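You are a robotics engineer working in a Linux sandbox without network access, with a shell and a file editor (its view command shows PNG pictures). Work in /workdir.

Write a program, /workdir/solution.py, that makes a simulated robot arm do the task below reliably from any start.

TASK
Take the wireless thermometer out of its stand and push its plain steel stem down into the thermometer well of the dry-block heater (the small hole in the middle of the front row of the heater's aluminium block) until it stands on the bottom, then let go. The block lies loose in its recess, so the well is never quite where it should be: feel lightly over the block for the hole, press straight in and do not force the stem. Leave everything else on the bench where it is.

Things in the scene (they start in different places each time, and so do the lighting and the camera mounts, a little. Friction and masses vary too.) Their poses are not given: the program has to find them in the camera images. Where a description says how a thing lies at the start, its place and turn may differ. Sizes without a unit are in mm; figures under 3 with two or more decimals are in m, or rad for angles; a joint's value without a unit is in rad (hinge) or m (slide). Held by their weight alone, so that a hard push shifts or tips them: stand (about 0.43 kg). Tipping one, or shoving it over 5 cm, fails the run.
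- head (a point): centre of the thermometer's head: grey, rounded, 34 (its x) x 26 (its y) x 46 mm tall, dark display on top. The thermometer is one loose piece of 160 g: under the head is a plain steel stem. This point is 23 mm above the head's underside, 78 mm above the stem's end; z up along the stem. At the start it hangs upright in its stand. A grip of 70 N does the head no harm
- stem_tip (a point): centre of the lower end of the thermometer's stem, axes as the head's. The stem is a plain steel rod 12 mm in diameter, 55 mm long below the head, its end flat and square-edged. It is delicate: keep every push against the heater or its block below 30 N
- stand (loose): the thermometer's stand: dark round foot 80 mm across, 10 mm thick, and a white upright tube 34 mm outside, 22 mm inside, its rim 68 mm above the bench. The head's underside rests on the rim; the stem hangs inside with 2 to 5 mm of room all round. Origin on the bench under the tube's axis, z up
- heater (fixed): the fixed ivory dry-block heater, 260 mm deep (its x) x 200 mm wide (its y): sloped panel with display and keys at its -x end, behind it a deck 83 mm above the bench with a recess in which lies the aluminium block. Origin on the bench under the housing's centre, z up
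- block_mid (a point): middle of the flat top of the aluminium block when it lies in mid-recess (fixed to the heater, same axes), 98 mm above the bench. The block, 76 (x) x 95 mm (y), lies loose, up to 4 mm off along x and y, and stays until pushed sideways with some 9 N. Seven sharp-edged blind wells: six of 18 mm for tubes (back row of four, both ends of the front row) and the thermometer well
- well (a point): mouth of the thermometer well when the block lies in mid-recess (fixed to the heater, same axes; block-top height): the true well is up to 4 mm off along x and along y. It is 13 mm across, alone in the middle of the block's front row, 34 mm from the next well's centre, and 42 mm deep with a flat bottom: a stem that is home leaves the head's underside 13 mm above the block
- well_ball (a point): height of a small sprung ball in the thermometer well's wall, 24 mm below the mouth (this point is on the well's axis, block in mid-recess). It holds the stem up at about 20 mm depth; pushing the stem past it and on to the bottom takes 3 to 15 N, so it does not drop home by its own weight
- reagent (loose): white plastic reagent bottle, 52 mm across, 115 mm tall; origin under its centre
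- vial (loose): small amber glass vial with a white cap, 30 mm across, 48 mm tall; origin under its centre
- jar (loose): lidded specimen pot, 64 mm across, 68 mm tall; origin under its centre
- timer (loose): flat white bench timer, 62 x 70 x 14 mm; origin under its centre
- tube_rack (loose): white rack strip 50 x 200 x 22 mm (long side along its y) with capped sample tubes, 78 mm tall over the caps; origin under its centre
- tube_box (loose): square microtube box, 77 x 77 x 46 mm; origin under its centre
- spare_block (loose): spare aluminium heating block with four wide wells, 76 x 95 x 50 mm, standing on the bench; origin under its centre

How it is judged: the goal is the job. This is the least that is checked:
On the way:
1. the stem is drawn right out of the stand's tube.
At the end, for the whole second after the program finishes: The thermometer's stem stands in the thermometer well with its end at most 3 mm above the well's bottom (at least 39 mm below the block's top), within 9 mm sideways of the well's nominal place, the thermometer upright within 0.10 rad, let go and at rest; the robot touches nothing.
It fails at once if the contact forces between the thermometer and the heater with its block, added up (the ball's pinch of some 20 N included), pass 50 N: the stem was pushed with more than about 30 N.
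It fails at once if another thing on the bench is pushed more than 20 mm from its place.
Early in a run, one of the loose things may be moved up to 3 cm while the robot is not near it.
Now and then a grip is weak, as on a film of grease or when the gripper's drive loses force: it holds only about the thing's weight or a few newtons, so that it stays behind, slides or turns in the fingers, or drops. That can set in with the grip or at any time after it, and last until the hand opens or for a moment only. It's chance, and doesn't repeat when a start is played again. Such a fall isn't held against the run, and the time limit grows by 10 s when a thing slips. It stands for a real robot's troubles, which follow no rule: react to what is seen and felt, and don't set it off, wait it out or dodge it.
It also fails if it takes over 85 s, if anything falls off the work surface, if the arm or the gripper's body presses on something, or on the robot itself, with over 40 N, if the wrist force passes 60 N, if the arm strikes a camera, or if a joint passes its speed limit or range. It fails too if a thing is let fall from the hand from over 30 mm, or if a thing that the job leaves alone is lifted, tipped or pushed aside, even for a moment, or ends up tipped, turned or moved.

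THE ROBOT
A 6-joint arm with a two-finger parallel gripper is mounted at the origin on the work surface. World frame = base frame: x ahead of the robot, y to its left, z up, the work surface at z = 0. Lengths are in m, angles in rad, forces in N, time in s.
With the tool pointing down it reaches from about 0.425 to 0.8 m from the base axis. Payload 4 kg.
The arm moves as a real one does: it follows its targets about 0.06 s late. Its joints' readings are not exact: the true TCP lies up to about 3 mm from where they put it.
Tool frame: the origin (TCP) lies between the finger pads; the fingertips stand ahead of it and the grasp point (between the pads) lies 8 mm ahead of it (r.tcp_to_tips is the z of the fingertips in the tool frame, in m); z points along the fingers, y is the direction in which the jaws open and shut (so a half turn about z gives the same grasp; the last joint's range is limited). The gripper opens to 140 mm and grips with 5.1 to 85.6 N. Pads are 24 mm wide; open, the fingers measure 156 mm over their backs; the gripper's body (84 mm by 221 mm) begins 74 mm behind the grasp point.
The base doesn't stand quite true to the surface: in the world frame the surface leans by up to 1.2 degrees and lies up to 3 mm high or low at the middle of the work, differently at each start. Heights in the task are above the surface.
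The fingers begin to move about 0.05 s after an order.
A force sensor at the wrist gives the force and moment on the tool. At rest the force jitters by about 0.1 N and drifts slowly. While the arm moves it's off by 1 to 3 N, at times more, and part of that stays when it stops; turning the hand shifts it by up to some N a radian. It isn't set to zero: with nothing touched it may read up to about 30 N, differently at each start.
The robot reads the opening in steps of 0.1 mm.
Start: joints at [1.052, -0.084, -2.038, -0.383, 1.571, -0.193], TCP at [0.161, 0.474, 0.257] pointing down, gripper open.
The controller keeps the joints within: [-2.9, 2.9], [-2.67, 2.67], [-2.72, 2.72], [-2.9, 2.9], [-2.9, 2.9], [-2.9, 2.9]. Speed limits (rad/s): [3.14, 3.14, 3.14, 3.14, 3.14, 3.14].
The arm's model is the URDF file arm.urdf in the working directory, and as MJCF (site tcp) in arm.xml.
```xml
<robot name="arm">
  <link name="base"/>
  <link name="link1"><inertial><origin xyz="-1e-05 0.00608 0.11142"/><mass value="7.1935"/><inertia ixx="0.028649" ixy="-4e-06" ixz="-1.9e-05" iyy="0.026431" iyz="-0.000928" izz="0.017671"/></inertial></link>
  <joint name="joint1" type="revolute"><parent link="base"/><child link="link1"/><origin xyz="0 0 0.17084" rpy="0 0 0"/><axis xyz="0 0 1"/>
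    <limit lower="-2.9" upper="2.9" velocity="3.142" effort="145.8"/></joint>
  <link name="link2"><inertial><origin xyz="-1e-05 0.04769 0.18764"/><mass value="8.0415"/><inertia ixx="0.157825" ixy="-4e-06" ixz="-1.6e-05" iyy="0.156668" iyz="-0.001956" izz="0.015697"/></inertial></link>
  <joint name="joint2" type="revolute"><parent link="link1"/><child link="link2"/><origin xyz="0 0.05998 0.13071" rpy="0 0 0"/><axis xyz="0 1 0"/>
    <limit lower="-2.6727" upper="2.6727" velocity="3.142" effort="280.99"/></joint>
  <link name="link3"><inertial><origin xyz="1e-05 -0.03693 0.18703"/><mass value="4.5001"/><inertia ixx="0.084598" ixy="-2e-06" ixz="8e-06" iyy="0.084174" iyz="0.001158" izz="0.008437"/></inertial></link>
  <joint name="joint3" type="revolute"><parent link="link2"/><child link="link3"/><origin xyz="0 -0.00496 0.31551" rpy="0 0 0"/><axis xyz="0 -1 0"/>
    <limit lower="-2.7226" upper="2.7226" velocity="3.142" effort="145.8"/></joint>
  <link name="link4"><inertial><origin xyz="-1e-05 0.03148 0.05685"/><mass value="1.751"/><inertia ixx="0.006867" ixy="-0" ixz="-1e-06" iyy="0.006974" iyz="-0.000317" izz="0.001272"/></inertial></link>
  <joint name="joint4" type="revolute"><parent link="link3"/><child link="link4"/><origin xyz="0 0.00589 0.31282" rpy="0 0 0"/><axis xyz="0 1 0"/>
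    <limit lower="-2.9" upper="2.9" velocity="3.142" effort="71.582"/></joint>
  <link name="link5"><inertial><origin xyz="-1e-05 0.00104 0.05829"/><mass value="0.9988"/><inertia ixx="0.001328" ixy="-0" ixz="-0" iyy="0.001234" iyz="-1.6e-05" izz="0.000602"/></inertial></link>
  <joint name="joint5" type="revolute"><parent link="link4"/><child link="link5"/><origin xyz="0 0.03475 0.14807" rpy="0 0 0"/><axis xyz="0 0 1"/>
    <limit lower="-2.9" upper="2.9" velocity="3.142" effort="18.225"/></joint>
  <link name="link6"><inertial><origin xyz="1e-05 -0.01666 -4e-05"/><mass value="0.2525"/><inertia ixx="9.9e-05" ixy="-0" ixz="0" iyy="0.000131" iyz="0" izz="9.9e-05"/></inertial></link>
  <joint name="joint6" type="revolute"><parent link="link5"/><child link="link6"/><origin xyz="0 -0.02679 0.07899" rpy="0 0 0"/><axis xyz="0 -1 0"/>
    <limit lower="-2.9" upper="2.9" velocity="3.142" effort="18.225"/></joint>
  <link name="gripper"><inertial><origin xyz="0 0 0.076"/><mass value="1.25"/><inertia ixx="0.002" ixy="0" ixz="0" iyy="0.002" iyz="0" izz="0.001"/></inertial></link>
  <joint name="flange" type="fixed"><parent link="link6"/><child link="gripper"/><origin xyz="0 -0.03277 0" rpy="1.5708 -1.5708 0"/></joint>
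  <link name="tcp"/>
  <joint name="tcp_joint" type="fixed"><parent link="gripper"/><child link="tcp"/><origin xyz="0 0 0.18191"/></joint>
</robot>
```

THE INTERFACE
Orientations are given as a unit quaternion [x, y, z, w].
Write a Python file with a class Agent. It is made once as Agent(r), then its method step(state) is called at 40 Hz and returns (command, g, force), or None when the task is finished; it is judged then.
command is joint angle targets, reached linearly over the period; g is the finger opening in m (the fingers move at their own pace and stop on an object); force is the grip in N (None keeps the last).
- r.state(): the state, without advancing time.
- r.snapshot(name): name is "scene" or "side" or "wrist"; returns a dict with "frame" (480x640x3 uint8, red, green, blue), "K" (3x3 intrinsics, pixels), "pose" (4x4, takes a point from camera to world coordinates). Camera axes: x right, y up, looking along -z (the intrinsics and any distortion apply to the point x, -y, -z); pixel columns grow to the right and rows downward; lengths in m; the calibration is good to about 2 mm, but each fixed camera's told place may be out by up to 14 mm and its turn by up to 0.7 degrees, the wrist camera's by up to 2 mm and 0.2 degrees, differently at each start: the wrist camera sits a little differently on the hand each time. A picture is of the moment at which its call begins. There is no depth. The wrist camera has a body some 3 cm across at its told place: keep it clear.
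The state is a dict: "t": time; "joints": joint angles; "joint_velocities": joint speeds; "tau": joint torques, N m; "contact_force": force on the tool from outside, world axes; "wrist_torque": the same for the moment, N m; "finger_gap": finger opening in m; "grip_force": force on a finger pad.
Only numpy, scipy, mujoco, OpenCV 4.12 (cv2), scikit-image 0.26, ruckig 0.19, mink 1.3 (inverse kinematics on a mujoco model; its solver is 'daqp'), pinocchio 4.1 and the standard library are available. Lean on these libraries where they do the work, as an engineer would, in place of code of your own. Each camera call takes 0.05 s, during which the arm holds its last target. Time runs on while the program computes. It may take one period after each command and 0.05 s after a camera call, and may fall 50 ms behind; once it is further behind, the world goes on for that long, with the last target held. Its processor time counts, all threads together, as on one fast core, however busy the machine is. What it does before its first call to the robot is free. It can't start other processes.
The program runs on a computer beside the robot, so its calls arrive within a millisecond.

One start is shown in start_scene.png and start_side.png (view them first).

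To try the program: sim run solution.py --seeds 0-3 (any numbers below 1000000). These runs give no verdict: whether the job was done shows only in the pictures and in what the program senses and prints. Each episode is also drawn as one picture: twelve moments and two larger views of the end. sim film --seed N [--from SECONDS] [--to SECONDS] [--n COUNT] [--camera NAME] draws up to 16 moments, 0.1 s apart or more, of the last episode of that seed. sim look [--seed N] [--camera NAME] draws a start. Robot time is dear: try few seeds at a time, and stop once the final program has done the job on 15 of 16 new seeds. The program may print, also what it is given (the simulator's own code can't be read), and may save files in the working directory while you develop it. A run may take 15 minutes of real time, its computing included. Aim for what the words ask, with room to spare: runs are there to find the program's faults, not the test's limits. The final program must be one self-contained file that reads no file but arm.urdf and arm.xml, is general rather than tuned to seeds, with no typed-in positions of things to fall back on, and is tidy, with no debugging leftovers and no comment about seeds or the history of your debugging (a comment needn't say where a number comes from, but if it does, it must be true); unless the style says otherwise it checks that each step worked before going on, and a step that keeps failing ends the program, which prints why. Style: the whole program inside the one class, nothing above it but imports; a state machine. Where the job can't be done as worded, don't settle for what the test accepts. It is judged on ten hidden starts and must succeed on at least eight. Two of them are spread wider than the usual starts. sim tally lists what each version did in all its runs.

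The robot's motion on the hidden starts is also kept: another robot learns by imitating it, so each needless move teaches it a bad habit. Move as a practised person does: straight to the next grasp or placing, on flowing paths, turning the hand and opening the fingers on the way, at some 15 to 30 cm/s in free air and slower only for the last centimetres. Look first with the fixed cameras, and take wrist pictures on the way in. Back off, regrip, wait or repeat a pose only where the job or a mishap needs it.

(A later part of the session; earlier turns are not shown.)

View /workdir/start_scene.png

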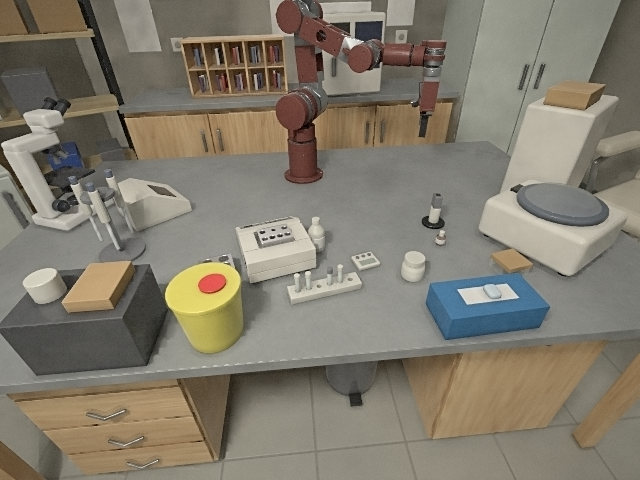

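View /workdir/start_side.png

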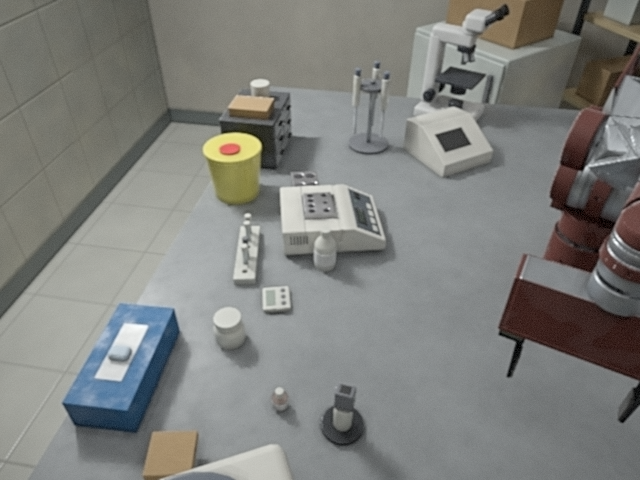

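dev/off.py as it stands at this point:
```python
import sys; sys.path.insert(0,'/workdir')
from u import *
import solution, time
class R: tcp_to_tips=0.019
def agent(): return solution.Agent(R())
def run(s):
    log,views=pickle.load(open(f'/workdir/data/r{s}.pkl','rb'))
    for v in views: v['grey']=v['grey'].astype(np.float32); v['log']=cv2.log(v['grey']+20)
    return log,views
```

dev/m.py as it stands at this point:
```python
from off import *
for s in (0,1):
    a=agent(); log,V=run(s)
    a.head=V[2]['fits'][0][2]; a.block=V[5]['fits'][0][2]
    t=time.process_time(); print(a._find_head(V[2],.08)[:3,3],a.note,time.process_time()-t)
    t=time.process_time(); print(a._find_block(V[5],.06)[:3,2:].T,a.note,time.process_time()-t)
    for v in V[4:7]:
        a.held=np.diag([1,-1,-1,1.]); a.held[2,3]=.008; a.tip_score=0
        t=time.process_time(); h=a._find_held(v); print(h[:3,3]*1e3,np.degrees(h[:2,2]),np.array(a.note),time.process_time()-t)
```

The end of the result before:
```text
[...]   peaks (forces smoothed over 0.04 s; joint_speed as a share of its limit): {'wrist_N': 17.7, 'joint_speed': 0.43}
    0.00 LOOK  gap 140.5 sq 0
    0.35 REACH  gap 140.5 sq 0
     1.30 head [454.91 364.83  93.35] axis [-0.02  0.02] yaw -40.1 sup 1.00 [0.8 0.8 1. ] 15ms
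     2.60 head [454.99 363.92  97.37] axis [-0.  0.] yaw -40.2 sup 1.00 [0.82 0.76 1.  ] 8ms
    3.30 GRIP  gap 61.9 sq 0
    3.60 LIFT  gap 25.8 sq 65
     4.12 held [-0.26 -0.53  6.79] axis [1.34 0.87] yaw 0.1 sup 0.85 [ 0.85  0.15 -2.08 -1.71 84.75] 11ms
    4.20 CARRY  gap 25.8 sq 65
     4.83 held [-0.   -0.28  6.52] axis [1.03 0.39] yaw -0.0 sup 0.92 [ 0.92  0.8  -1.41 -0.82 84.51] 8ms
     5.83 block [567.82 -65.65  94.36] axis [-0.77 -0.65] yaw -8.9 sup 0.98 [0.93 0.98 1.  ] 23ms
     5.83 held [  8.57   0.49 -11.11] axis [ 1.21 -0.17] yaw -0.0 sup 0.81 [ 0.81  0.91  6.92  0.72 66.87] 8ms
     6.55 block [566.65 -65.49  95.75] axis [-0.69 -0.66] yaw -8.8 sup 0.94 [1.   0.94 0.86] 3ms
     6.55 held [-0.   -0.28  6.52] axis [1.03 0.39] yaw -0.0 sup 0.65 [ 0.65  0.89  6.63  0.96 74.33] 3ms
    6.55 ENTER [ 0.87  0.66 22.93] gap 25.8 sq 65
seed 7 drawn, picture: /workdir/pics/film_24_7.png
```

```bash
cd /workdir; cat > dev/m.py <<'E'
from off import *
for s in range(6):
    a=agent(); log,V=run(s); print('seed',s)
    a.block=[f[2] for v in V for f in v['fits'] if len(f[0])>100][1]; b=a.block.copy()
    for v in V[-4:]:
        a.block=b; T=a._find_block(v,0); print(v['state'],'%.1f'%v['t'],v['hand'][:3,3]*1e3,T[:3,3]*1e3,np.degrees(T[:2,2]),np.array(a.note))
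for s in (2,4,5):
    log,V=run(s); print(s)
    L=[l for l in log if l['state']=='PRESS']
    for l in L[:64:3]+L[64::30]: print('%.2f'%l['t'],l['rel']*1e3,l['contact_force']-l['tare'],l['wrist_torque']-L[0]['wrist_torque'],(l['plan']-l['hand'])[:3,3]*1e3)
E
python dev/m.py; sim film --seed 7 --from 4.5 --to 8 --n 16 --camera wrist
```

```text
seed 0
CARRY 6.2 [ 562.9024 -164.9986  236.7696] [ 589.1332 -263.0657   94.5335] [ 0.1158 -0.8589] [1.     0.9583 1.    ]
CARRY 6.9 [ 589.6582 -264.0312  205.0863] [ 587.9284 -263.0395   95.4912] [-0.3833 -0.2085] [1.     0.9429 0.8333]
RELEASE 19.5 [ 586.5055 -262.9819  139.1211] [ 587.9014 -263.2618   96.6571] [-0.3421 -0.1757] [1.     0.8559 0.7024]
RELEASE 20.4 [ 586.4303 -263.38    198.0187] [ 587.9359 -263.0354   95.7312] [-0.2359 -0.3507] [1.     0.8993 0.8274]
seed 1
CARRY 5.7 [624.4325 -44.4988 237.5637] [ 611.4515 -139.1299   95.3026] [ 0.7881 -0.1936] [1.     0.9755 0.9702]
CARRY 6.2 [ 614.4952 -140.3511  211.529 ] [ 610.2767 -138.796    95.9052] [0.2669 0.2136] [1.     0.9783 0.8214]
RELEASE 8.9 [ 611.8904 -139.2464  141.4803] [ 610.2392 -138.8362   96.3037] [0.1401 0.0002] [1.     0.9138 0.6905]
RELEASE 9.8 [ 611.6238 -139.9144  200.2108] [ 610.2559 -138.8231   96.1064] [0.3478 0.1581] [1.     0.8921 0.8274]
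seed 2
CARRY 5.2 [ 492.8446 -139.8236  235.7795] [ 463.3508 -256.986    89.4578] [ 0.1153 -1.5508] [1.     0.7381 1.    ]
CARRY 5.9 [ 463.1367 -258.3516  201.0382] [ 462.5147 -255.1281   89.8791] [-0.2133 -0.4095] [1.     0.9933 0.8869]
RELEASE 13.3 [ 462.5975 -254.1471  133.5278] [ 463.496  -255.2299   91.1322] [-0.5869 -0.6398] [1.     0.9661 0.7024]
RELEASE 14.2 [ 462.1724 -254.3338  192.8856] [ 463.5441 -255.3668   90.6569] [-0.1525 -0.3361] [1.     0.9241 0.8631]
seed 3
CARRY 5.8 [ 509.9096 -167.1639  236.5002] [ 512.9907 -250.8324   89.5217] [-1.0084 -0.6237] [1.     0.9524 1.    ]
CARRY 6.5 [ 512.3297 -252.9307  203.8668] [ 512.083  -250.4801   90.7579] [-0.8298 -0.447 ] [1.     0.9733 0.8929]
RELEASE 9.2 [ 513.1109 -251.1401  135.5957] [ 512.1784 -250.5875   91.6344] [-1.1429 -0.5622] [1.     0.9829 0.6964]
RELEASE 10.1 [ 512.6513 -250.696   193.6489] [ 512.0523 -250.5091   90.8214] [-0.6238 -0.6687] [1.     0.9167 0.8571]
seed 4
CARRY 4.9 [533.7697 -49.7203 235.9658] [ 532.4776 -135.5499   97.9038] [0.2269 0.0897] [1.     0.9762 1.    ]
CARRY 5.5 [ 533.3943 -136.1843  208.1665] [ 531.4536 -135.3537   98.5337] [-0.1579  0.0886] [1.     0.8561 0.8274]
RELEASE 13.0 [ 530.8275 -135.2317  142.5751] [ 532.0264 -135.5157   99.8107] [-0.1593 -0.2977] [1.     0.7288 0.7024]
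RELEASE 13.9 [ 531.0447 -134.2346  201.8988] [ 532.0554 -135.5285   98.7156] [-0.1805  0.3359] [1.     0.8235 0.8095]
seed 5
CARRY 5.6 [ 517.1799 -105.2982  236.2996] [ 507.9632 -201.3012   88.8931] [ 0.0309 -1.2598] [1.     0.9345 1.    ]
CARRY 6.2 [ 507.7859 -201.9623  202.9861] [ 507.0555 -201.2473   89.8437] [-0.1783 -0.668 ] [1.     0.961  0.9167]
RELEASE 11.1 [ 505.0034 -199.9883  132.2207] [ 507.4709 -201.3362   90.7452] [-0.7019 -0.4756] [1.     0.9583 0.7143]
RELEASE 12.0 [ 504.4709 -199.2754  190.6587] [ 507.5493 -201.3589   90.26  ] [-0.2738 -0.6137] [1.     0.9079 0.9048]
2
7.30 [ 0.0849  0.108  -5.2919] [ 0.0001 -0.3465 -0.189 ] [0. 0. 0.] [-0.0713 -0.0504 -1.2123]
7.38 [ 0.1597  0.0595 -6.4336] [-0.2502 -0.0209 -0.1761] [-0.0006  0.0188  0.0195] [-0.1323 -0.0064 -2.0954]
7.45 [ 0.4291 -0.1008 -8.1313] [ 0.0688 -0.4989 -0.0105] [-0.0012 -0.0205  0.0014] [-0.306   0.1476 -3.0217]
7.53 [  0.1801  -0.0793 -11.0675] [ 0.4826 -0.2382  0.1265] [-0.0073  0.0191  0.0014] [-0.1072  0.0686 -2.7108]
7.60 [ -0.1521   0.0338 -14.1566] [ 0.2848 -0.4152 -0.2318] [-0.0159 -0.0549  0.0065] [ 0.1378 -0.0985 -2.2475]
7.67 [  0.1922  -0.0267 -16.5481] [ 1.1027 -0.7568  0.1333] [-0.0294 -0.2475 -0.0004] [-0.0974 -0.0197 -2.481 ]
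7.75 [  0.9147  -0.229  -18.4392] [-0.8455  1.2246  3.8979] [0.4694 0.2138 0.0184] [-0.5684  0.2644 -3.1573]
7.83 [  0.9974  -0.1616 -20.8274] [-1.4385  1.3378  4.7593] [0.5424 0.307  0.011 ] [-0.7906  0.3674 -2.8013]
7.90 [  0.7563  -0.0691 -23.1567] [0.1649 0.0374 2.9965] [ 0.2145 -0.243   0.0095] [-0.5827  0.279  -2.8505]
7.97 [  0.7876  -0.0771 -25.341 ] [0.4752 0.3573 3.7327] [ 0.2192 -0.2041  0.0162] [-0.5866  0.3179 -2.9558]
8.05 [  0.6889  -0.0082 -27.8496] [1.5963 0.3322 3.3182] [ 0.1026 -0.4066 -0.0013] [-0.4259  0.2602 -2.8062]
8.12 [  0.6884  -0.0227 -30.2742] [1.9332 0.4575 3.6689] [ 0.1678 -0.4468  0.0095] [-0.318   0.3185 -2.6541]
8.20 [  0.6608  -0.0097 -32.6977] [2.0861 0.1848 3.2132] [ 0.1585 -0.513   0.0043] [-0.1641  0.3111 -2.6154]
8.28 [  0.6858  -0.001  -35.1434] [ 1.8008 -0.0643  2.941 ] [ 0.1554 -0.5149 -0.0056] [-0.0928  0.3156 -1.711 ]
8.35 [  0.5654   0.0643 -37.0842] [ 3.1383 -0.4352  2.2582] [-0.0541 -0.8129  0.0091] [ 0.1656  0.2364 -0.8951]
8.43 [  0.6992   0.0227 -38.008 ] [ 2.0855 -0.063   3.214 ] [ 0.155  -0.3727  0.0105] [ 0.1812  0.2555 -1.096 ]
8.50 [  0.729    0.055  -39.1537] [ 1.668  -0.1504  2.8245] [ 0.1541 -0.2884  0.0049] [ 0.2733  0.2171 -1.0753]
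8.57 [  1.3116  -0.1416 -39.4355] [-7.2918  6.0052 17.5241] [1.8557 2.0143 0.0005] [-0.3699  0.6464 -1.7737]
8.65 [  1.9147  -0.1779 -39.4542] [-6.5142  5.9102 19.426 ] [1.9268 1.8936 0.0117] [-1.3322  1.1892 -1.7916]
8.72 [  1.6915  -0.1021 -39.4775] [-3.8945  3.7776 16.715 ] [ 1.2831  1.2044 -0.002 ] [-1.505   1.4021 -1.8267]
8.80 [  1.4503  -0.0262 -39.4599] [-1.2487  1.5768 13.3869] [0.6748 0.4212 0.0032] [-1.4239  1.4413 -2.4682]
8.88 [  1.5632  -0.0664 -39.4429] [-1.8772  2.1941 14.6233] [0.8699 0.6488 0.0161] [-1.5347  1.5932 -3.2283]
8.90 [  1.6098  -0.0747 -39.4968] [-2.9188  3.1536 16.4913] [1.08   0.9387 0.0231] [-1.6155  1.6564 -3.3463]
9.65 [  1.8542  -0.1123 -39.6508] [-6.1251  4.7332 26.9655] [1.5663 1.7593 0.0178] [-2.8546  2.8365 -4.5803]
10.40 [  1.7634  -0.0155 -39.6049] [-6.3562  4.6054 25.5645] [1.5125 1.6795 0.0109] [-2.1591  2.4637 -4.2821]
11.15 [  1.9942   0.0094 -39.5936] [-5.9166  4.4124 24.9887] [1.4376 1.6499 0.0118] [-2.1274  2.441  -4.2573]
11.90 [  2.1072   0.0152 -39.6106] [-5.4515  3.7797 24.699 ] [1.3013 1.4825 0.0143] [-2.0368  2.3962 -4.2806]
12.65 [  1.9404   0.1266 -39.5476] [-3.1439  1.7928 19.7066] [0.8006 0.8445 0.0186] [-1.5691  2.0475 -4.256 ]
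4
6.95 [ 0.0788 -0.0077 -5.3366] [0.7936 0.4788 0.4354] [0. 0. 0.] [-0.0261  0.0256 -1.2139]
7.03 [ 0.1625 -0.0062 -6.4768] [0.3087 0.3659 0.35  ] [0.0074 0.0068 0.0088] [-0.0381  0.0469 -2.0987]
7.10 [ 0.5272 -0.0682 -8.1495] [0.402  0.0572 0.645 ] [-0.0126 -0.0161  0.0029] [-0.2764  0.184  -3.0515]
7.17 [  0.2893  -0.0551 -11.122 ] [0.4641 0.3358 0.2809] [-0.0204 -0.0039  0.0035] [-0.0598  0.1419 -2.7037]
7.25 [ -0.0447  -0.0024 -14.2292] [ 0.5581  0.3457 -0.121 ] [-0.0331 -0.0486  0.0086] [ 0.1992  0.0656 -2.2211]
7.33 [  0.1826  -0.0059 -16.7132] [1.535  0.4915 0.7306] [-0.0424 -0.1849  0.0299] [ 0.0903  0.1408 -2.3623]
7.40 [  0.8609  -0.3161 -18.6024] [-1.0044  0.5867  4.325 ] [0.055  0.4467 0.0057] [-0.3171  0.5301 -3.0226]
7.47 [  0.9847  -0.3157 -20.8833] [-2.072   1.1358  5.3312] [0.1062 0.7275 0.0099] [-0.6129  0.6181 -2.7082]
7.55 [  0.6963  -0.3325 -23.1806] [-0.016   0.1213  3.8941] [-0.0404  0.1035 -0.0091] [-0.3892  0.6286 -2.6686]
7.62 [  0.7103  -0.2944 -25.2002] [-0.1134  0.3164  4.0283] [-0.0829  0.2317  0.0217] [-0.4236  0.5831 -2.8544]
7.70 [  0.5831  -0.3008 -27.619 ] [ 0.9067 -0.1218  3.5943] [-0.1587 -0.0222  0.0066] [-0.2871  0.597  -2.7316]
7.78 [  0.5764  -0.3308 -29.9382] [ 0.6573 -0.6765  3.5957] [-0.1782 -0.008   0.0244] [-0.231   0.6092 -2.7047]
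7.85 [  0.5212  -0.3067 -32.3747] [ 1.2058 -0.4014  3.7769] [-0.2297 -0.0852  0.0093] [-0.1201  0.5368 -2.5964]
7.92 [  0.5066  -0.3044 -34.8082] [ 0.9488 -0.1399  3.4957] [-0.2629 -0.0623  0.0102] [-0.0409  0.521  -2.0642]
8.00 [  0.365   -0.2766 -37.0696] [ 1.9607 -0.6421  2.6004] [-0.4518 -0.4009  0.0161] [ 0.1226  0.4609 -0.9276]
8.07 [  0.4891  -0.2774 -38.0329] [ 0.485  -0.9415  3.5942] [-0.3488  0.0803  0.0104] [ 0.1192  0.4    -1.0891]
8.15 [  0.4874  -0.2783 -39.1523] [ 0.3466 -1.1925  3.6337] [-0.3682  0.1067  0.004 ] [ 0.1329  0.3221 -1.0946]
8.22 [  0.9435  -0.3202 -39.6078] [-5.4129  1.6865 12.2553] [ 0.3286  1.8641 -0.0136] [-0.3503  0.4069 -1.7649]
8.30 [  1.544   -0.3601 -39.7326] [-7.7099  2.7534 18.251 ] [ 0.5521  2.4977 -0.0346] [-1.3306  0.6957 -1.9994]
8.38 [  1.5643  -0.3496 -39.7542] [-6.7537  2.175  18.5681] [ 0.4154  2.1867 -0.0161] [-1.7967  0.8252 -2.1036]
8.45 [  1.4136  -0.3339 -39.7409] [-4.5972  1.3455 16.8094] [0.2384 1.5395 0.0096] [-2.0265  0.8955 -2.2784]
8.53 [  1.2509  -0.3099 -39.7281] [-2.6429  0.3483 14.9973] [-0.0361  1.0247 -0.0123] [-2.0794  0.8569 -2.7964]
8.55 [  1.2721  -0.3066 -39.7336] [-2.7765  0.4855 15.648 ] [0.0159 1.0695 0.01  ] [-2.1391  0.8643 -2.9743]
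9.30 [  1.2339  -0.3224 -39.8102] [-2.4213  0.2333 19.0862] [ 0.0093  0.9146 -0.0039] [-3.5549  0.8451 -4.7273]
10.05 [  1.1621  -0.3364 -39.8005] [-1.5711  0.2579 19.9718] [ 0.0075  0.5899 -0.0096] [-4.1022  0.7789 -5.0282]
10.80 [  1.1015  -0.3304 -39.8175] [-0.7057  0.0532 19.792 ] [-0.024   0.4235 -0.0005] [-4.2568  0.7623 -5.1872]
11.55 [  1.1184  -0.3393 -39.7854] [-0.5021  0.2426 19.3227] [-0.0059  0.3955  0.0083] [-4.2429  0.7563 -5.5586]
12.30 [  1.0251  -0.327  -39.7914] [ 0.2454 -0.1266 18.5613] [-0.1098  0.1426  0.01  ] [-4.2724  0.7816 -5.3645]
5
7.53 [ 0.0325  0.0646 -5.2994] [-0.6315  0.1919 -0.6248] [0. 0. 0.] [-0.0286  0.0303 -1.1911]
7.60 [ 0.1043  0.0528 -6.4526] [-0.4182  0.251  -1.1063] [0.0212 0.0044 0.0013] [-0.119   0.0778 -2.0623]
7.67 [ 0.3462 -0.0493 -8.1309] [-0.4427  0.193  -0.5457] [ 0.0042 -0.0081  0.0019] [-0.3143  0.1927 -3.0072]
7.75 [  0.1122   0.0634 -11.0397] [-0.3354  0.5371 -0.9888] [ 0.0076 -0.0106 -0.0077] [-0.1639  0.085  -2.725 ]
7.83 [ -0.1017   0.0194 -13.9587] [-0.0524 -0.0518 -1.1123] [-0.1009 -0.1078  0.0069] [-0.0008  0.1243 -2.4308]
7.90 [  0.0995   0.1697 -16.4801] [ 0.8627  0.5706 -0.1404] [-0.03   -0.3012  0.0083] [-0.1662  0.0097 -2.5358]
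7.97 [  0.7723  -0.1902 -18.3344] [0.3018 0.4346 2.6122] [-0.0299 -0.091  -0.0027] [-0.5922  0.3702 -3.2955]
8.05 [  0.9631  -0.2624 -20.6094] [-0.6794  0.9283  3.6241] [ 0.1518  0.2689 -0.0022] [-0.8177  0.5269 -3.2307]
8.12 [  0.6786  -0.1648 -23.2512] [ 1.1695 -0.3164  1.6308] [-0.1194 -0.4262 -0.0038] [-0.5377  0.4507 -3.1052]
8.20 [  0.7325  -0.1221 -25.6337] [ 0.4203 -0.1915  2.1764] [-0.1762 -0.2716  0.0058] [-0.5523  0.3728 -3.2149]
8.28 [  0.6502  -0.0856 -28.381 ] [ 1.5742 -0.2844  1.6875] [-0.2284 -0.5249 -0.023 ] [-0.4002  0.3426 -3.0505]
8.35 [  0.6536  -0.0637 -31.0397] [ 1.8943 -0.5713  2.0427] [-0.2559 -0.5041  0.0037] [-0.3106  0.2966 -2.9119]
8.43 [  0.6316  -0.0481 -33.7261] [ 2.0729 -0.8301  1.1822] [-0.2851 -0.5324  0.0179] [-0.1709  0.2294 -2.8439]
8.50 [  0.6045  -0.0045 -36.4339] [ 2.3643 -0.9309  1.5726] [-0.381  -0.692   0.0031] [-0.0473  0.1434 -1.2624]
8.57 [  0.5752   0.0402 -37.9442] [ 2.6581 -0.721   1.2458] [-0.3372 -0.6653 -0.0136] [ 0.156   0.0435 -0.8785]
8.65 [  0.6693  -0.016  -38.9498] [ 1.5937 -0.4284  1.7753] [-0.2637 -0.3925  0.0117] [ 0.1759  0.0634 -0.9978]
8.72 [  1.1546  -0.1848 -39.3738] [-4.9449  2.7038 11.2777] [ 0.7975  1.451  -0.0009] [-0.2839  0.2858 -1.6955]
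8.80 [  1.7175  -0.3204 -39.4807] [-8.5618  4.7993 19.1275] [1.3696 2.3896 0.0221] [-1.27    0.7113 -1.9467]
8.88 [  1.7509  -0.2943 -39.4913] [-7.181   3.8364 19.2304] [1.1113 1.9481 0.0014] [-1.7988  0.9581 -1.9488]
8.95 [  1.4711  -0.2164 -39.467 ] [-3.2936  1.7636 14.6774] [ 0.4809  0.8777 -0.0025] [-1.8655  1.0461 -2.2827]
9.03 [  1.4094  -0.1819 -39.4768] [-2.236   1.1621 14.3076] [ 0.3412  0.6716 -0.0075] [-1.9109  1.07   -3.0582]
9.10 [  1.5474  -0.231  -39.5102] [-4.4693  1.9891 16.9588] [0.6432 1.1852 0.0056] [-2.1768  1.2042 -3.618 ]
9.12 [  1.6075  -0.2447 -39.5296] [-4.9565  2.7809 18.4533] [ 0.8084  1.4179 -0.0126] [-2.3215  1.2721 -3.6631]
9.88 [  1.4197  -0.1838 -39.5788] [-2.2154  1.4286 19.4839] [ 0.3705  0.6371 -0.0089] [-3.3499  2.0688 -5.1518]
10.62 [  1.167   -0.098  -39.5644] [ 0.9993 -0.1575 16.6623] [-0.215  -0.169  -0.0225] [-3.6369  2.465  -5.5944]
picture: /workdir/pics/part_0_7.png
```

View /workdir/pics/part_0_7.png

```bash
cd /workdir; cat > dev/m.py <<'E'
from off import *
for s in (5,3,1):
    log,V=run(s); print(s)
    L=[l for l in log if l['state'] in('PRESS','RELEASE')]
    k=[i for i,l in enumerate(L) if l['state']=='RELEASE'][0]
    for l in L[max(k-44,0):k-8:4]+L[k-8:k+14]: print('%.2f'%l['t'],l['state'],l['rel']*1e3,l['contact_force']-l['tare'],(l['plan']-l['hand'])[:3,3]*1e3,l['finger_gap'],round(l['grip_force']))
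E
python dev/m.py
```

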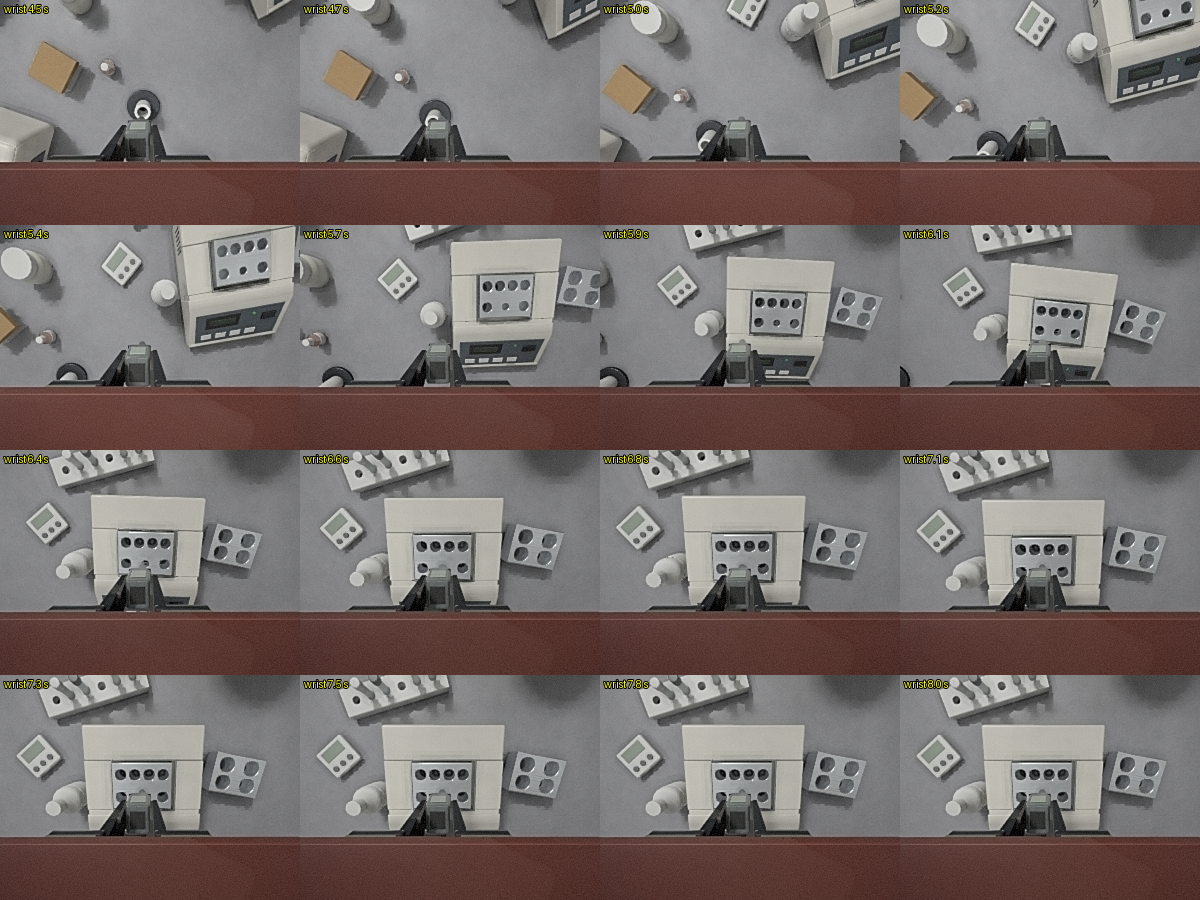

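```text
5
9.93 PRESS [  1.5032  -0.2181 -39.6203] [-3.159   2.1119 21.4872] [-3.5454  2.2053 -4.9354] 0.025752 65
10.03 PRESS [  1.3896  -0.1859 -39.6008] [-1.9403  1.0475 19.9594] [-3.7013  2.3456 -4.5187] 0.025752 65
10.12 PRESS [  1.1601  -0.1163 -39.5182] [ 0.9787 -0.5491 15.5852] [-3.4897  2.2796 -4.9569] 0.025752 65
10.22 PRESS [  1.2139  -0.1194 -39.563 ] [ 0.1557 -0.0198 17.0155] [-3.4337  2.2556 -5.4937] 0.025752 65
10.32 PRESS [  1.4743  -0.2046 -39.6096] [-2.3714  1.585  21.3493] [-3.7784  2.4396 -5.3527] 0.025752 65
10.43 PRESS [  1.3669  -0.1649 -39.6306] [-1.3733  0.9068 20.3933] [-3.8975  2.5292 -4.8936] 0.025752 65
10.53 PRESS [  1.1875  -0.106  -39.5395] [ 0.5928 -0.5958 16.635 ] [-3.7362  2.4942 -5.1657] 0.025752 65
10.62 PRESS [  1.167   -0.098  -39.5644] [ 0.9993 -0.1575 16.6623] [-3.6369  2.465  -5.5944] 0.025752 65
10.72 PRESS [  1.3615  -0.1375 -39.6082] [-1.2424  0.7721 20.2241] [-3.8039  2.5361 -5.6951] 0.025752 65
10.82 PRESS [  1.3596  -0.1323 -39.642 ] [-1.5579  0.6701 20.9137] [-3.954   2.6123 -5.3262] 0.025752 65
10.85 PRESS [  1.3566  -0.159  -39.626 ] [-1.3117  0.7578 21.0485] [-3.9805  2.6583 -5.2429] 0.025752 65
10.88 PRESS [  1.3437  -0.1452 -39.6153] [-1.2836  0.67   20.4765] [-4.0002  2.6678 -5.1658] 0.025752 65
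10.90 PRESS [  1.3279  -0.1516 -39.5862] [-1.0268  0.2436 19.6223] [-4.0081  2.6877 -5.1423] 0.025752 65
10.93 PRESS [  1.266   -0.1301 -39.5893] [-0.6894 -0.1214 18.7159] [-3.9741  2.6692 -5.1311] 0.025752 65
10.95 PRESS [  1.2095  -0.1031 -39.584 ] [ 0.3404 -0.3014 17.9395] [-3.9276  2.6394 -5.1703] 0.025752 65
10.97 PRESS [  1.1808  -0.1078 -39.5604] [ 0.6816 -0.3208 17.1457] [-3.8849  2.6385 -5.2666] 0.025752 65
11.00 PRESS [  0.3794   0.5579 -40.4717] [ 2.5061 -0.4937  6.7178] [-3.2966  2.0315 -4.5403] 0.025868 37
11.03 RELEASE [ -0.8412   0.6248 -41.7159] [-2.0755 -0.4791 20.6938] [0. 0. 0.] 0.025752 65
11.05 RELEASE [ -0.5211   0.5229 -41.2086] [ 2.8638 -1.9598  5.4646] [-0.2307  0.1871 -0.5048] 0.025752 65
11.12 RELEASE [ -0.2637   0.4637 -41.1803] [-0.3367 -0.0481  4.6077] [-0.4442  0.1607 -0.5316] 0.025752 65
11.15 RELEASE [ -0.3729   0.47   -41.3088] [-1.5063  0.4696  8.3842] [-0.3442  0.1436 -0.4032] 0.025752 65
11.18 RELEASE [ -0.5342   0.4593 -41.4472] [ 0.8067 -0.3753  0.9438] [-0.2309  0.1525 -0.2657] 0.02726 0
11.20 RELEASE [ -1.0244   0.6802 -42.0368] [0.2992 0.1888 1.2915] [ 0.1389 -0.066   0.3196] 0.030508 0
11.22 RELEASE [ -1.6831   0.9496 -42.677 ] [-0.5667 -0.262  -0.2437] [ 0.633  -0.3618  0.9545] 0.0348 0
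11.25 RELEASE [ -1.9354   1.2047 -42.9483] [-0.7156  0.7332 -0.0298] [ 0.8098 -0.601   1.222 ] 0.039556 0
11.28 RELEASE [ -1.873    1.2009 -42.8737] [0.0006 0.5622 0.4127] [ 0.753  -0.5975  1.158 ] 0.044544 0
11.30 RELEASE [ -1.6373   1.0817 -42.5998] [-0.3708  0.6628  1.1419] [ 0.5282 -0.4306  0.9593] 0.04988 0
11.32 RELEASE [ -1.4895   0.965  -42.4326] [0.179  0.0297 1.4568] [ 0.2912 -0.2108  0.9919] 0.054752 0
11.35 RELEASE [ -1.5195   0.9401 -42.455 ] [0.0979 0.0272 1.3697] [ 0.1375 -0.0464  1.3999] 0.057652 0
11.38 RELEASE [ -1.7819   1.0498 -42.6908] [-0.1442  0.2653  0.8315] [ 0.1468 -0.0101  2.2689] 0.059508 0
11.40 RELEASE [ -2.3003   1.3462 -43.0291] [0.0345 0.4936 0.2265] [ 0.3752 -0.1874  3.5498] 0.060552 0
3
8.10 PRESS [ -0.0752   0.1387 -13.2356] [ 0.0201  0.1418 -0.2419] [ 0.1325 -0.0357 -2.3071] 0.025752 65
8.20 PRESS [ -0.0502   0.14   -16.7867] [-0.2878 -0.0935 -0.2382] [ 0.1047 -0.0405 -2.2565] 0.025752 65
8.30 PRESS [  0.6659  -0.2608 -19.4598] [-0.7081  0.7316  3.8736] [-0.4518  0.2627 -3.036 ] 0.025752 65
8.40 PRESS [  0.7475  -0.314  -22.3903] [-1.118   0.2001  4.4027] [-0.7323  0.4273 -2.7168] 0.025752 65
8.50 PRESS [  0.7069  -0.2803 -24.9707] [-0.4698  0.3824  4.0893] [-0.6466  0.3915 -3.2116] 0.025752 65
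8.60 PRESS [  0.5547  -0.1628 -28.3419] [ 1.3152 -0.0554  3.2195] [-0.4469  0.3388 -2.9587] 0.025752 65
8.70 PRESS [  0.5699  -0.1341 -31.6018] [ 1.2228 -0.342   3.2812] [-0.3619  0.3097 -2.804 ] 0.025752 65
8.80 PRESS [  0.5731  -0.0995 -34.8679] [ 1.2018 -0.4043  3.478 ] [-0.2624  0.2492 -1.8805] 0.025752 65
8.90 PRESS [  0.5069  -0.0388 -37.1345] [ 2.0567 -0.9963  2.7668] [-0.0391  0.1179 -1.1114] 0.025752 65
9.00 PRESS [  0.5848  -0.1064 -38.5075] [ 1.8321 -0.8039  3.0233] [ 0.0136  0.0988 -1.2378] 0.025752 65
9.03 PRESS [  0.5766  -0.1044 -38.9237] [ 1.599  -0.4757  3.0826] [ 0.0552  0.086  -1.1961] 0.025752 65
9.05 PRESS [  0.5844  -0.1134 -39.3079] [ 1.1106 -0.114   2.9373] [ 0.0775  0.0863 -1.1865] 0.025752 65
9.07 PRESS [  0.5974  -0.1115 -39.6953] [ 1.2391 -0.1543  3.242 ] [ 0.0877  0.0785 -1.174 ] 0.025752 65
9.10 PRESS [  0.6089  -0.1128 -40.0913] [ 1.3031 -0.3044  3.3132] [ 0.1037  0.0765 -1.1528] 0.025752 65
9.12 PRESS [  0.5959  -0.1066 -40.5253] [ 1.1042 -0.7477  3.2095] [ 0.1364  0.0628 -1.0934] 0.025752 65
9.15 PRESS [  0.7713  -0.2615 -40.6494] [-2.9219  1.4923 11.1374] [-0.0242  0.1848 -1.3458] 0.025752 65
9.18 PRESS [  0.9597  -0.3599 -40.6226] [-4.8073  3.0921 11.304 ] [-0.2686  0.3027 -1.7503] 0.025752 65
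9.20 RELEASE [  1.0618  -0.5209 -40.7212] [-7.8248  4.4514 17.1416] [0. 0. 0.] 0.025752 65
9.22 RELEASE [  1.2301  -0.6417 -40.6988] [-9.0857  5.6565 18.7382] [-0.1359  0.0645 -0.0239] 0.025752 65
9.30 RELEASE [  1.0435  -0.5389 -40.6583] [-6.9824  4.1024 13.7765] [ 0.0222 -0.0616 -0.0628] 0.025752 65
9.32 RELEASE [  1.045   -0.5318 -40.6518] [-6.7019  3.91   13.0783] [ 0.0141 -0.0738 -0.0695] 0.025752 65
9.35 RELEASE [  1.1151  -0.5477 -40.754 ] [-0.0043 -0.0881  3.3906] [-0.0496 -0.0528  0.032 ] 0.027376 0
9.38 RELEASE [  0.6802  -0.3086 -41.3966] [0.3477 0.0323 1.6953] [ 0.2898 -0.1894  0.6785] 0.030624 0
9.40 RELEASE [ -0.1069   0.0609 -42.1243] [-1.1003 -0.0426  0.5462] [ 0.9365 -0.437   1.4142] 0.0348 0
9.43 RELEASE [ -0.3746   0.3233 -42.4401] [-1.0272  0.1418  0.3967] [ 1.1498 -0.6383  1.7319] 0.039556 0
9.45 RELEASE [ -0.1585   0.3925 -42.3059] [-0.1027 -0.0565  1.0067] [ 0.9628 -0.7122  1.6049] 0.04466 0
9.47 RELEASE [  0.1358   0.262  -41.9343] [-0.0416  0.0031  1.652 ] [ 0.6723 -0.6     1.303 ] 0.04988 0
9.50 RELEASE [  0.3569   0.1011 -41.6437] [ 0.461  -0.1535  2.5271] [ 0.3569 -0.3794  1.2085] 0.054752 0
9.53 RELEASE [  0.3256  -0.0287 -41.6376] [ 0.3195 -0.3538  2.2745] [ 0.1752 -0.1077  1.589 ] 0.057652 0
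9.55 RELEASE [  0.0194   0.0562 -41.8981] [ 0.0758 -0.4253  2.0123] [0.2016 0.0246 2.4884] 0.059508 0
9.57 RELEASE [ -0.4801   0.4153 -42.2236] [ 0.168  -0.3542  1.3204] [ 0.4107 -0.0829  3.7664] 0.060552 0
1
7.80 PRESS [ -0.249    0.1271 -15.6177] [-0.6708 -0.0947  0.2755] [-0.0061 -0.0769 -2.3352] 0.025752 65
7.90 PRESS [ -0.2163   0.1193 -19.0538] [-0.4833  0.0465 -0.1948] [-0.0808 -0.0332 -2.3991] 0.025752 65
8.00 PRESS [  0.4126   0.1311 -21.5951] [-4.4504  2.5274  6.5367] [-0.705  -0.13   -3.0084] 0.025752 65
8.10 PRESS [  0.0208   0.3931 -24.9559] [-0.9391  1.3116  2.7904] [-0.6222  0.0135 -2.5344] 0.025752 65
8.20 PRESS [  0.0604   0.4175 -27.5383] [-1.0236  2.0186  3.136 ] [-0.6872  0.0642 -3.0864] 0.025752 65
8.30 PRESS [ -0.1044   0.5153 -30.9254] [-0.0921  1.2492  3.2392] [-0.5744  0.1687 -2.934 ] 0.025752 65
8.40 PRESS [ -0.2012   0.5582 -34.2381] [1.234  1.0572 2.8335] [-0.4551  0.2674 -2.3882] 0.025752 65
8.50 PRESS [ -0.3388   0.7229 -37.0429] [2.8255 0.7148 1.8143] [-0.14    0.2605 -1.0829] 0.025752 65
8.60 PRESS [ -0.2331   0.5927 -38.2457] [0.8181 1.5578 2.5142] [-0.1418  0.429  -1.3809] 0.025752 65
8.70 PRESS [ -0.2563   0.6421 -39.8249] [1.0506 0.8352 2.5038] [-0.0234  0.4678 -1.3019] 0.025752 65
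8.72 PRESS [ -0.2547   0.6363 -40.2002] [1.2343 0.8386 2.5181] [-0.0046  0.4793 -1.3018] 0.025752 65
8.75 PRESS [ -0.2426   0.6325 -40.5665] [1.3052 0.7035 2.7457] [ 0.0107  0.4889 -1.3106] 0.025752 65
8.78 PRESS [ -0.2473   0.6412 -40.9784] [1.0969 0.6578 2.4233] [ 0.0392  0.4942 -1.2737] 0.025752 65
8.80 PRESS [ -0.2488   0.6491 -41.3764] [0.9646 0.5689 2.4605] [ 0.0605  0.4977 -1.2507] 0.025752 65
8.82 PRESS [ -0.2034   0.6127 -41.7128] [-0.5704  0.743   6.4106] [ 0.0201  0.5261 -1.2895] 0.025752 65
8.85 PRESS [  0.0037   0.4973 -41.7197] [-2.7874  1.8138  8.4649] [-0.2042  0.5951 -1.6581] 0.025752 65
8.88 PRESS [  0.1258   0.4342 -41.7667] [-5.3078  2.2368 11.1406] [-0.4125  0.6339 -1.9864] 0.025752 65
8.90 RELEASE [  0.2449   0.3268 -41.8228] [-7.4643  2.8995 14.9625] [0. 0. 0.] 0.025752 65
8.93 RELEASE [  0.3402   0.2424 -41.8491] [-9.0407  3.3343 16.1437] [-0.0772  0.021   0.0256] 0.025752 65
9.00 RELEASE [  0.1963   0.3005 -41.8019] [-6.3789  3.0773 11.8206] [ 0.0667 -0.0163 -0.022 ] 0.025752 65
9.03 RELEASE [  0.2179   0.2949 -41.7941] [-6.2195  3.2068 11.3454] [ 0.0445 -0.0164 -0.0297] 0.025752 65
9.05 RELEASE [  0.0993  -0.1049 -41.8724] [ 0.6324 -0.6581  2.6841] [0.0332 0.3001 0.0472] 0.02726 0
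9.07 RELEASE [ -0.3833  -0.012  -42.483 ] [0.4225 0.094  1.064 ] [0.4144 0.3967 0.6587] 0.030508 0
9.10 RELEASE [ -1.2309   0.0598 -43.195 ] [-1.4226 -0.8718 -0.2868] [1.0839 0.5688 1.3712] 0.034684 0
9.12 RELEASE [ -1.4699   0.2508 -43.5509] [-1.1221 -0.3159 -0.2952] [1.2961 0.4916 1.7284] 0.039556 0
9.15 RELEASE [ -1.2695   0.3208 -43.3905] [-0.2634 -0.3213  0.3383] [1.1396 0.3641 1.5787] 0.044544 0
9.18 RELEASE [ -0.8983   0.3697 -42.9953] [-0.054   0.0802  0.9106] [0.8127 0.1809 1.256 ] 0.04988 0
9.20 RELEASE [ -0.5409   0.3227 -42.5935] [0.2131 0.4557 1.713 ] [0.3871 0.0582 1.0516] 0.054752 0
9.22 RELEASE [ -0.4577   0.2642 -42.5078] [0.4063 0.3097 1.732 ] [0.0917 0.023  1.3511] 0.057652 0
9.25 RELEASE [ -0.7135   0.2435 -42.7305] [0.4143 0.1618 1.3846] [0.0335 0.0511 2.2095] 0.059508 0
9.28 RELEASE [ -1.2473   0.3869 -43.0924] [-0.1791 -0.0673  0.3945] [0.2326 0.0279 3.5206] 0.060552 0
```

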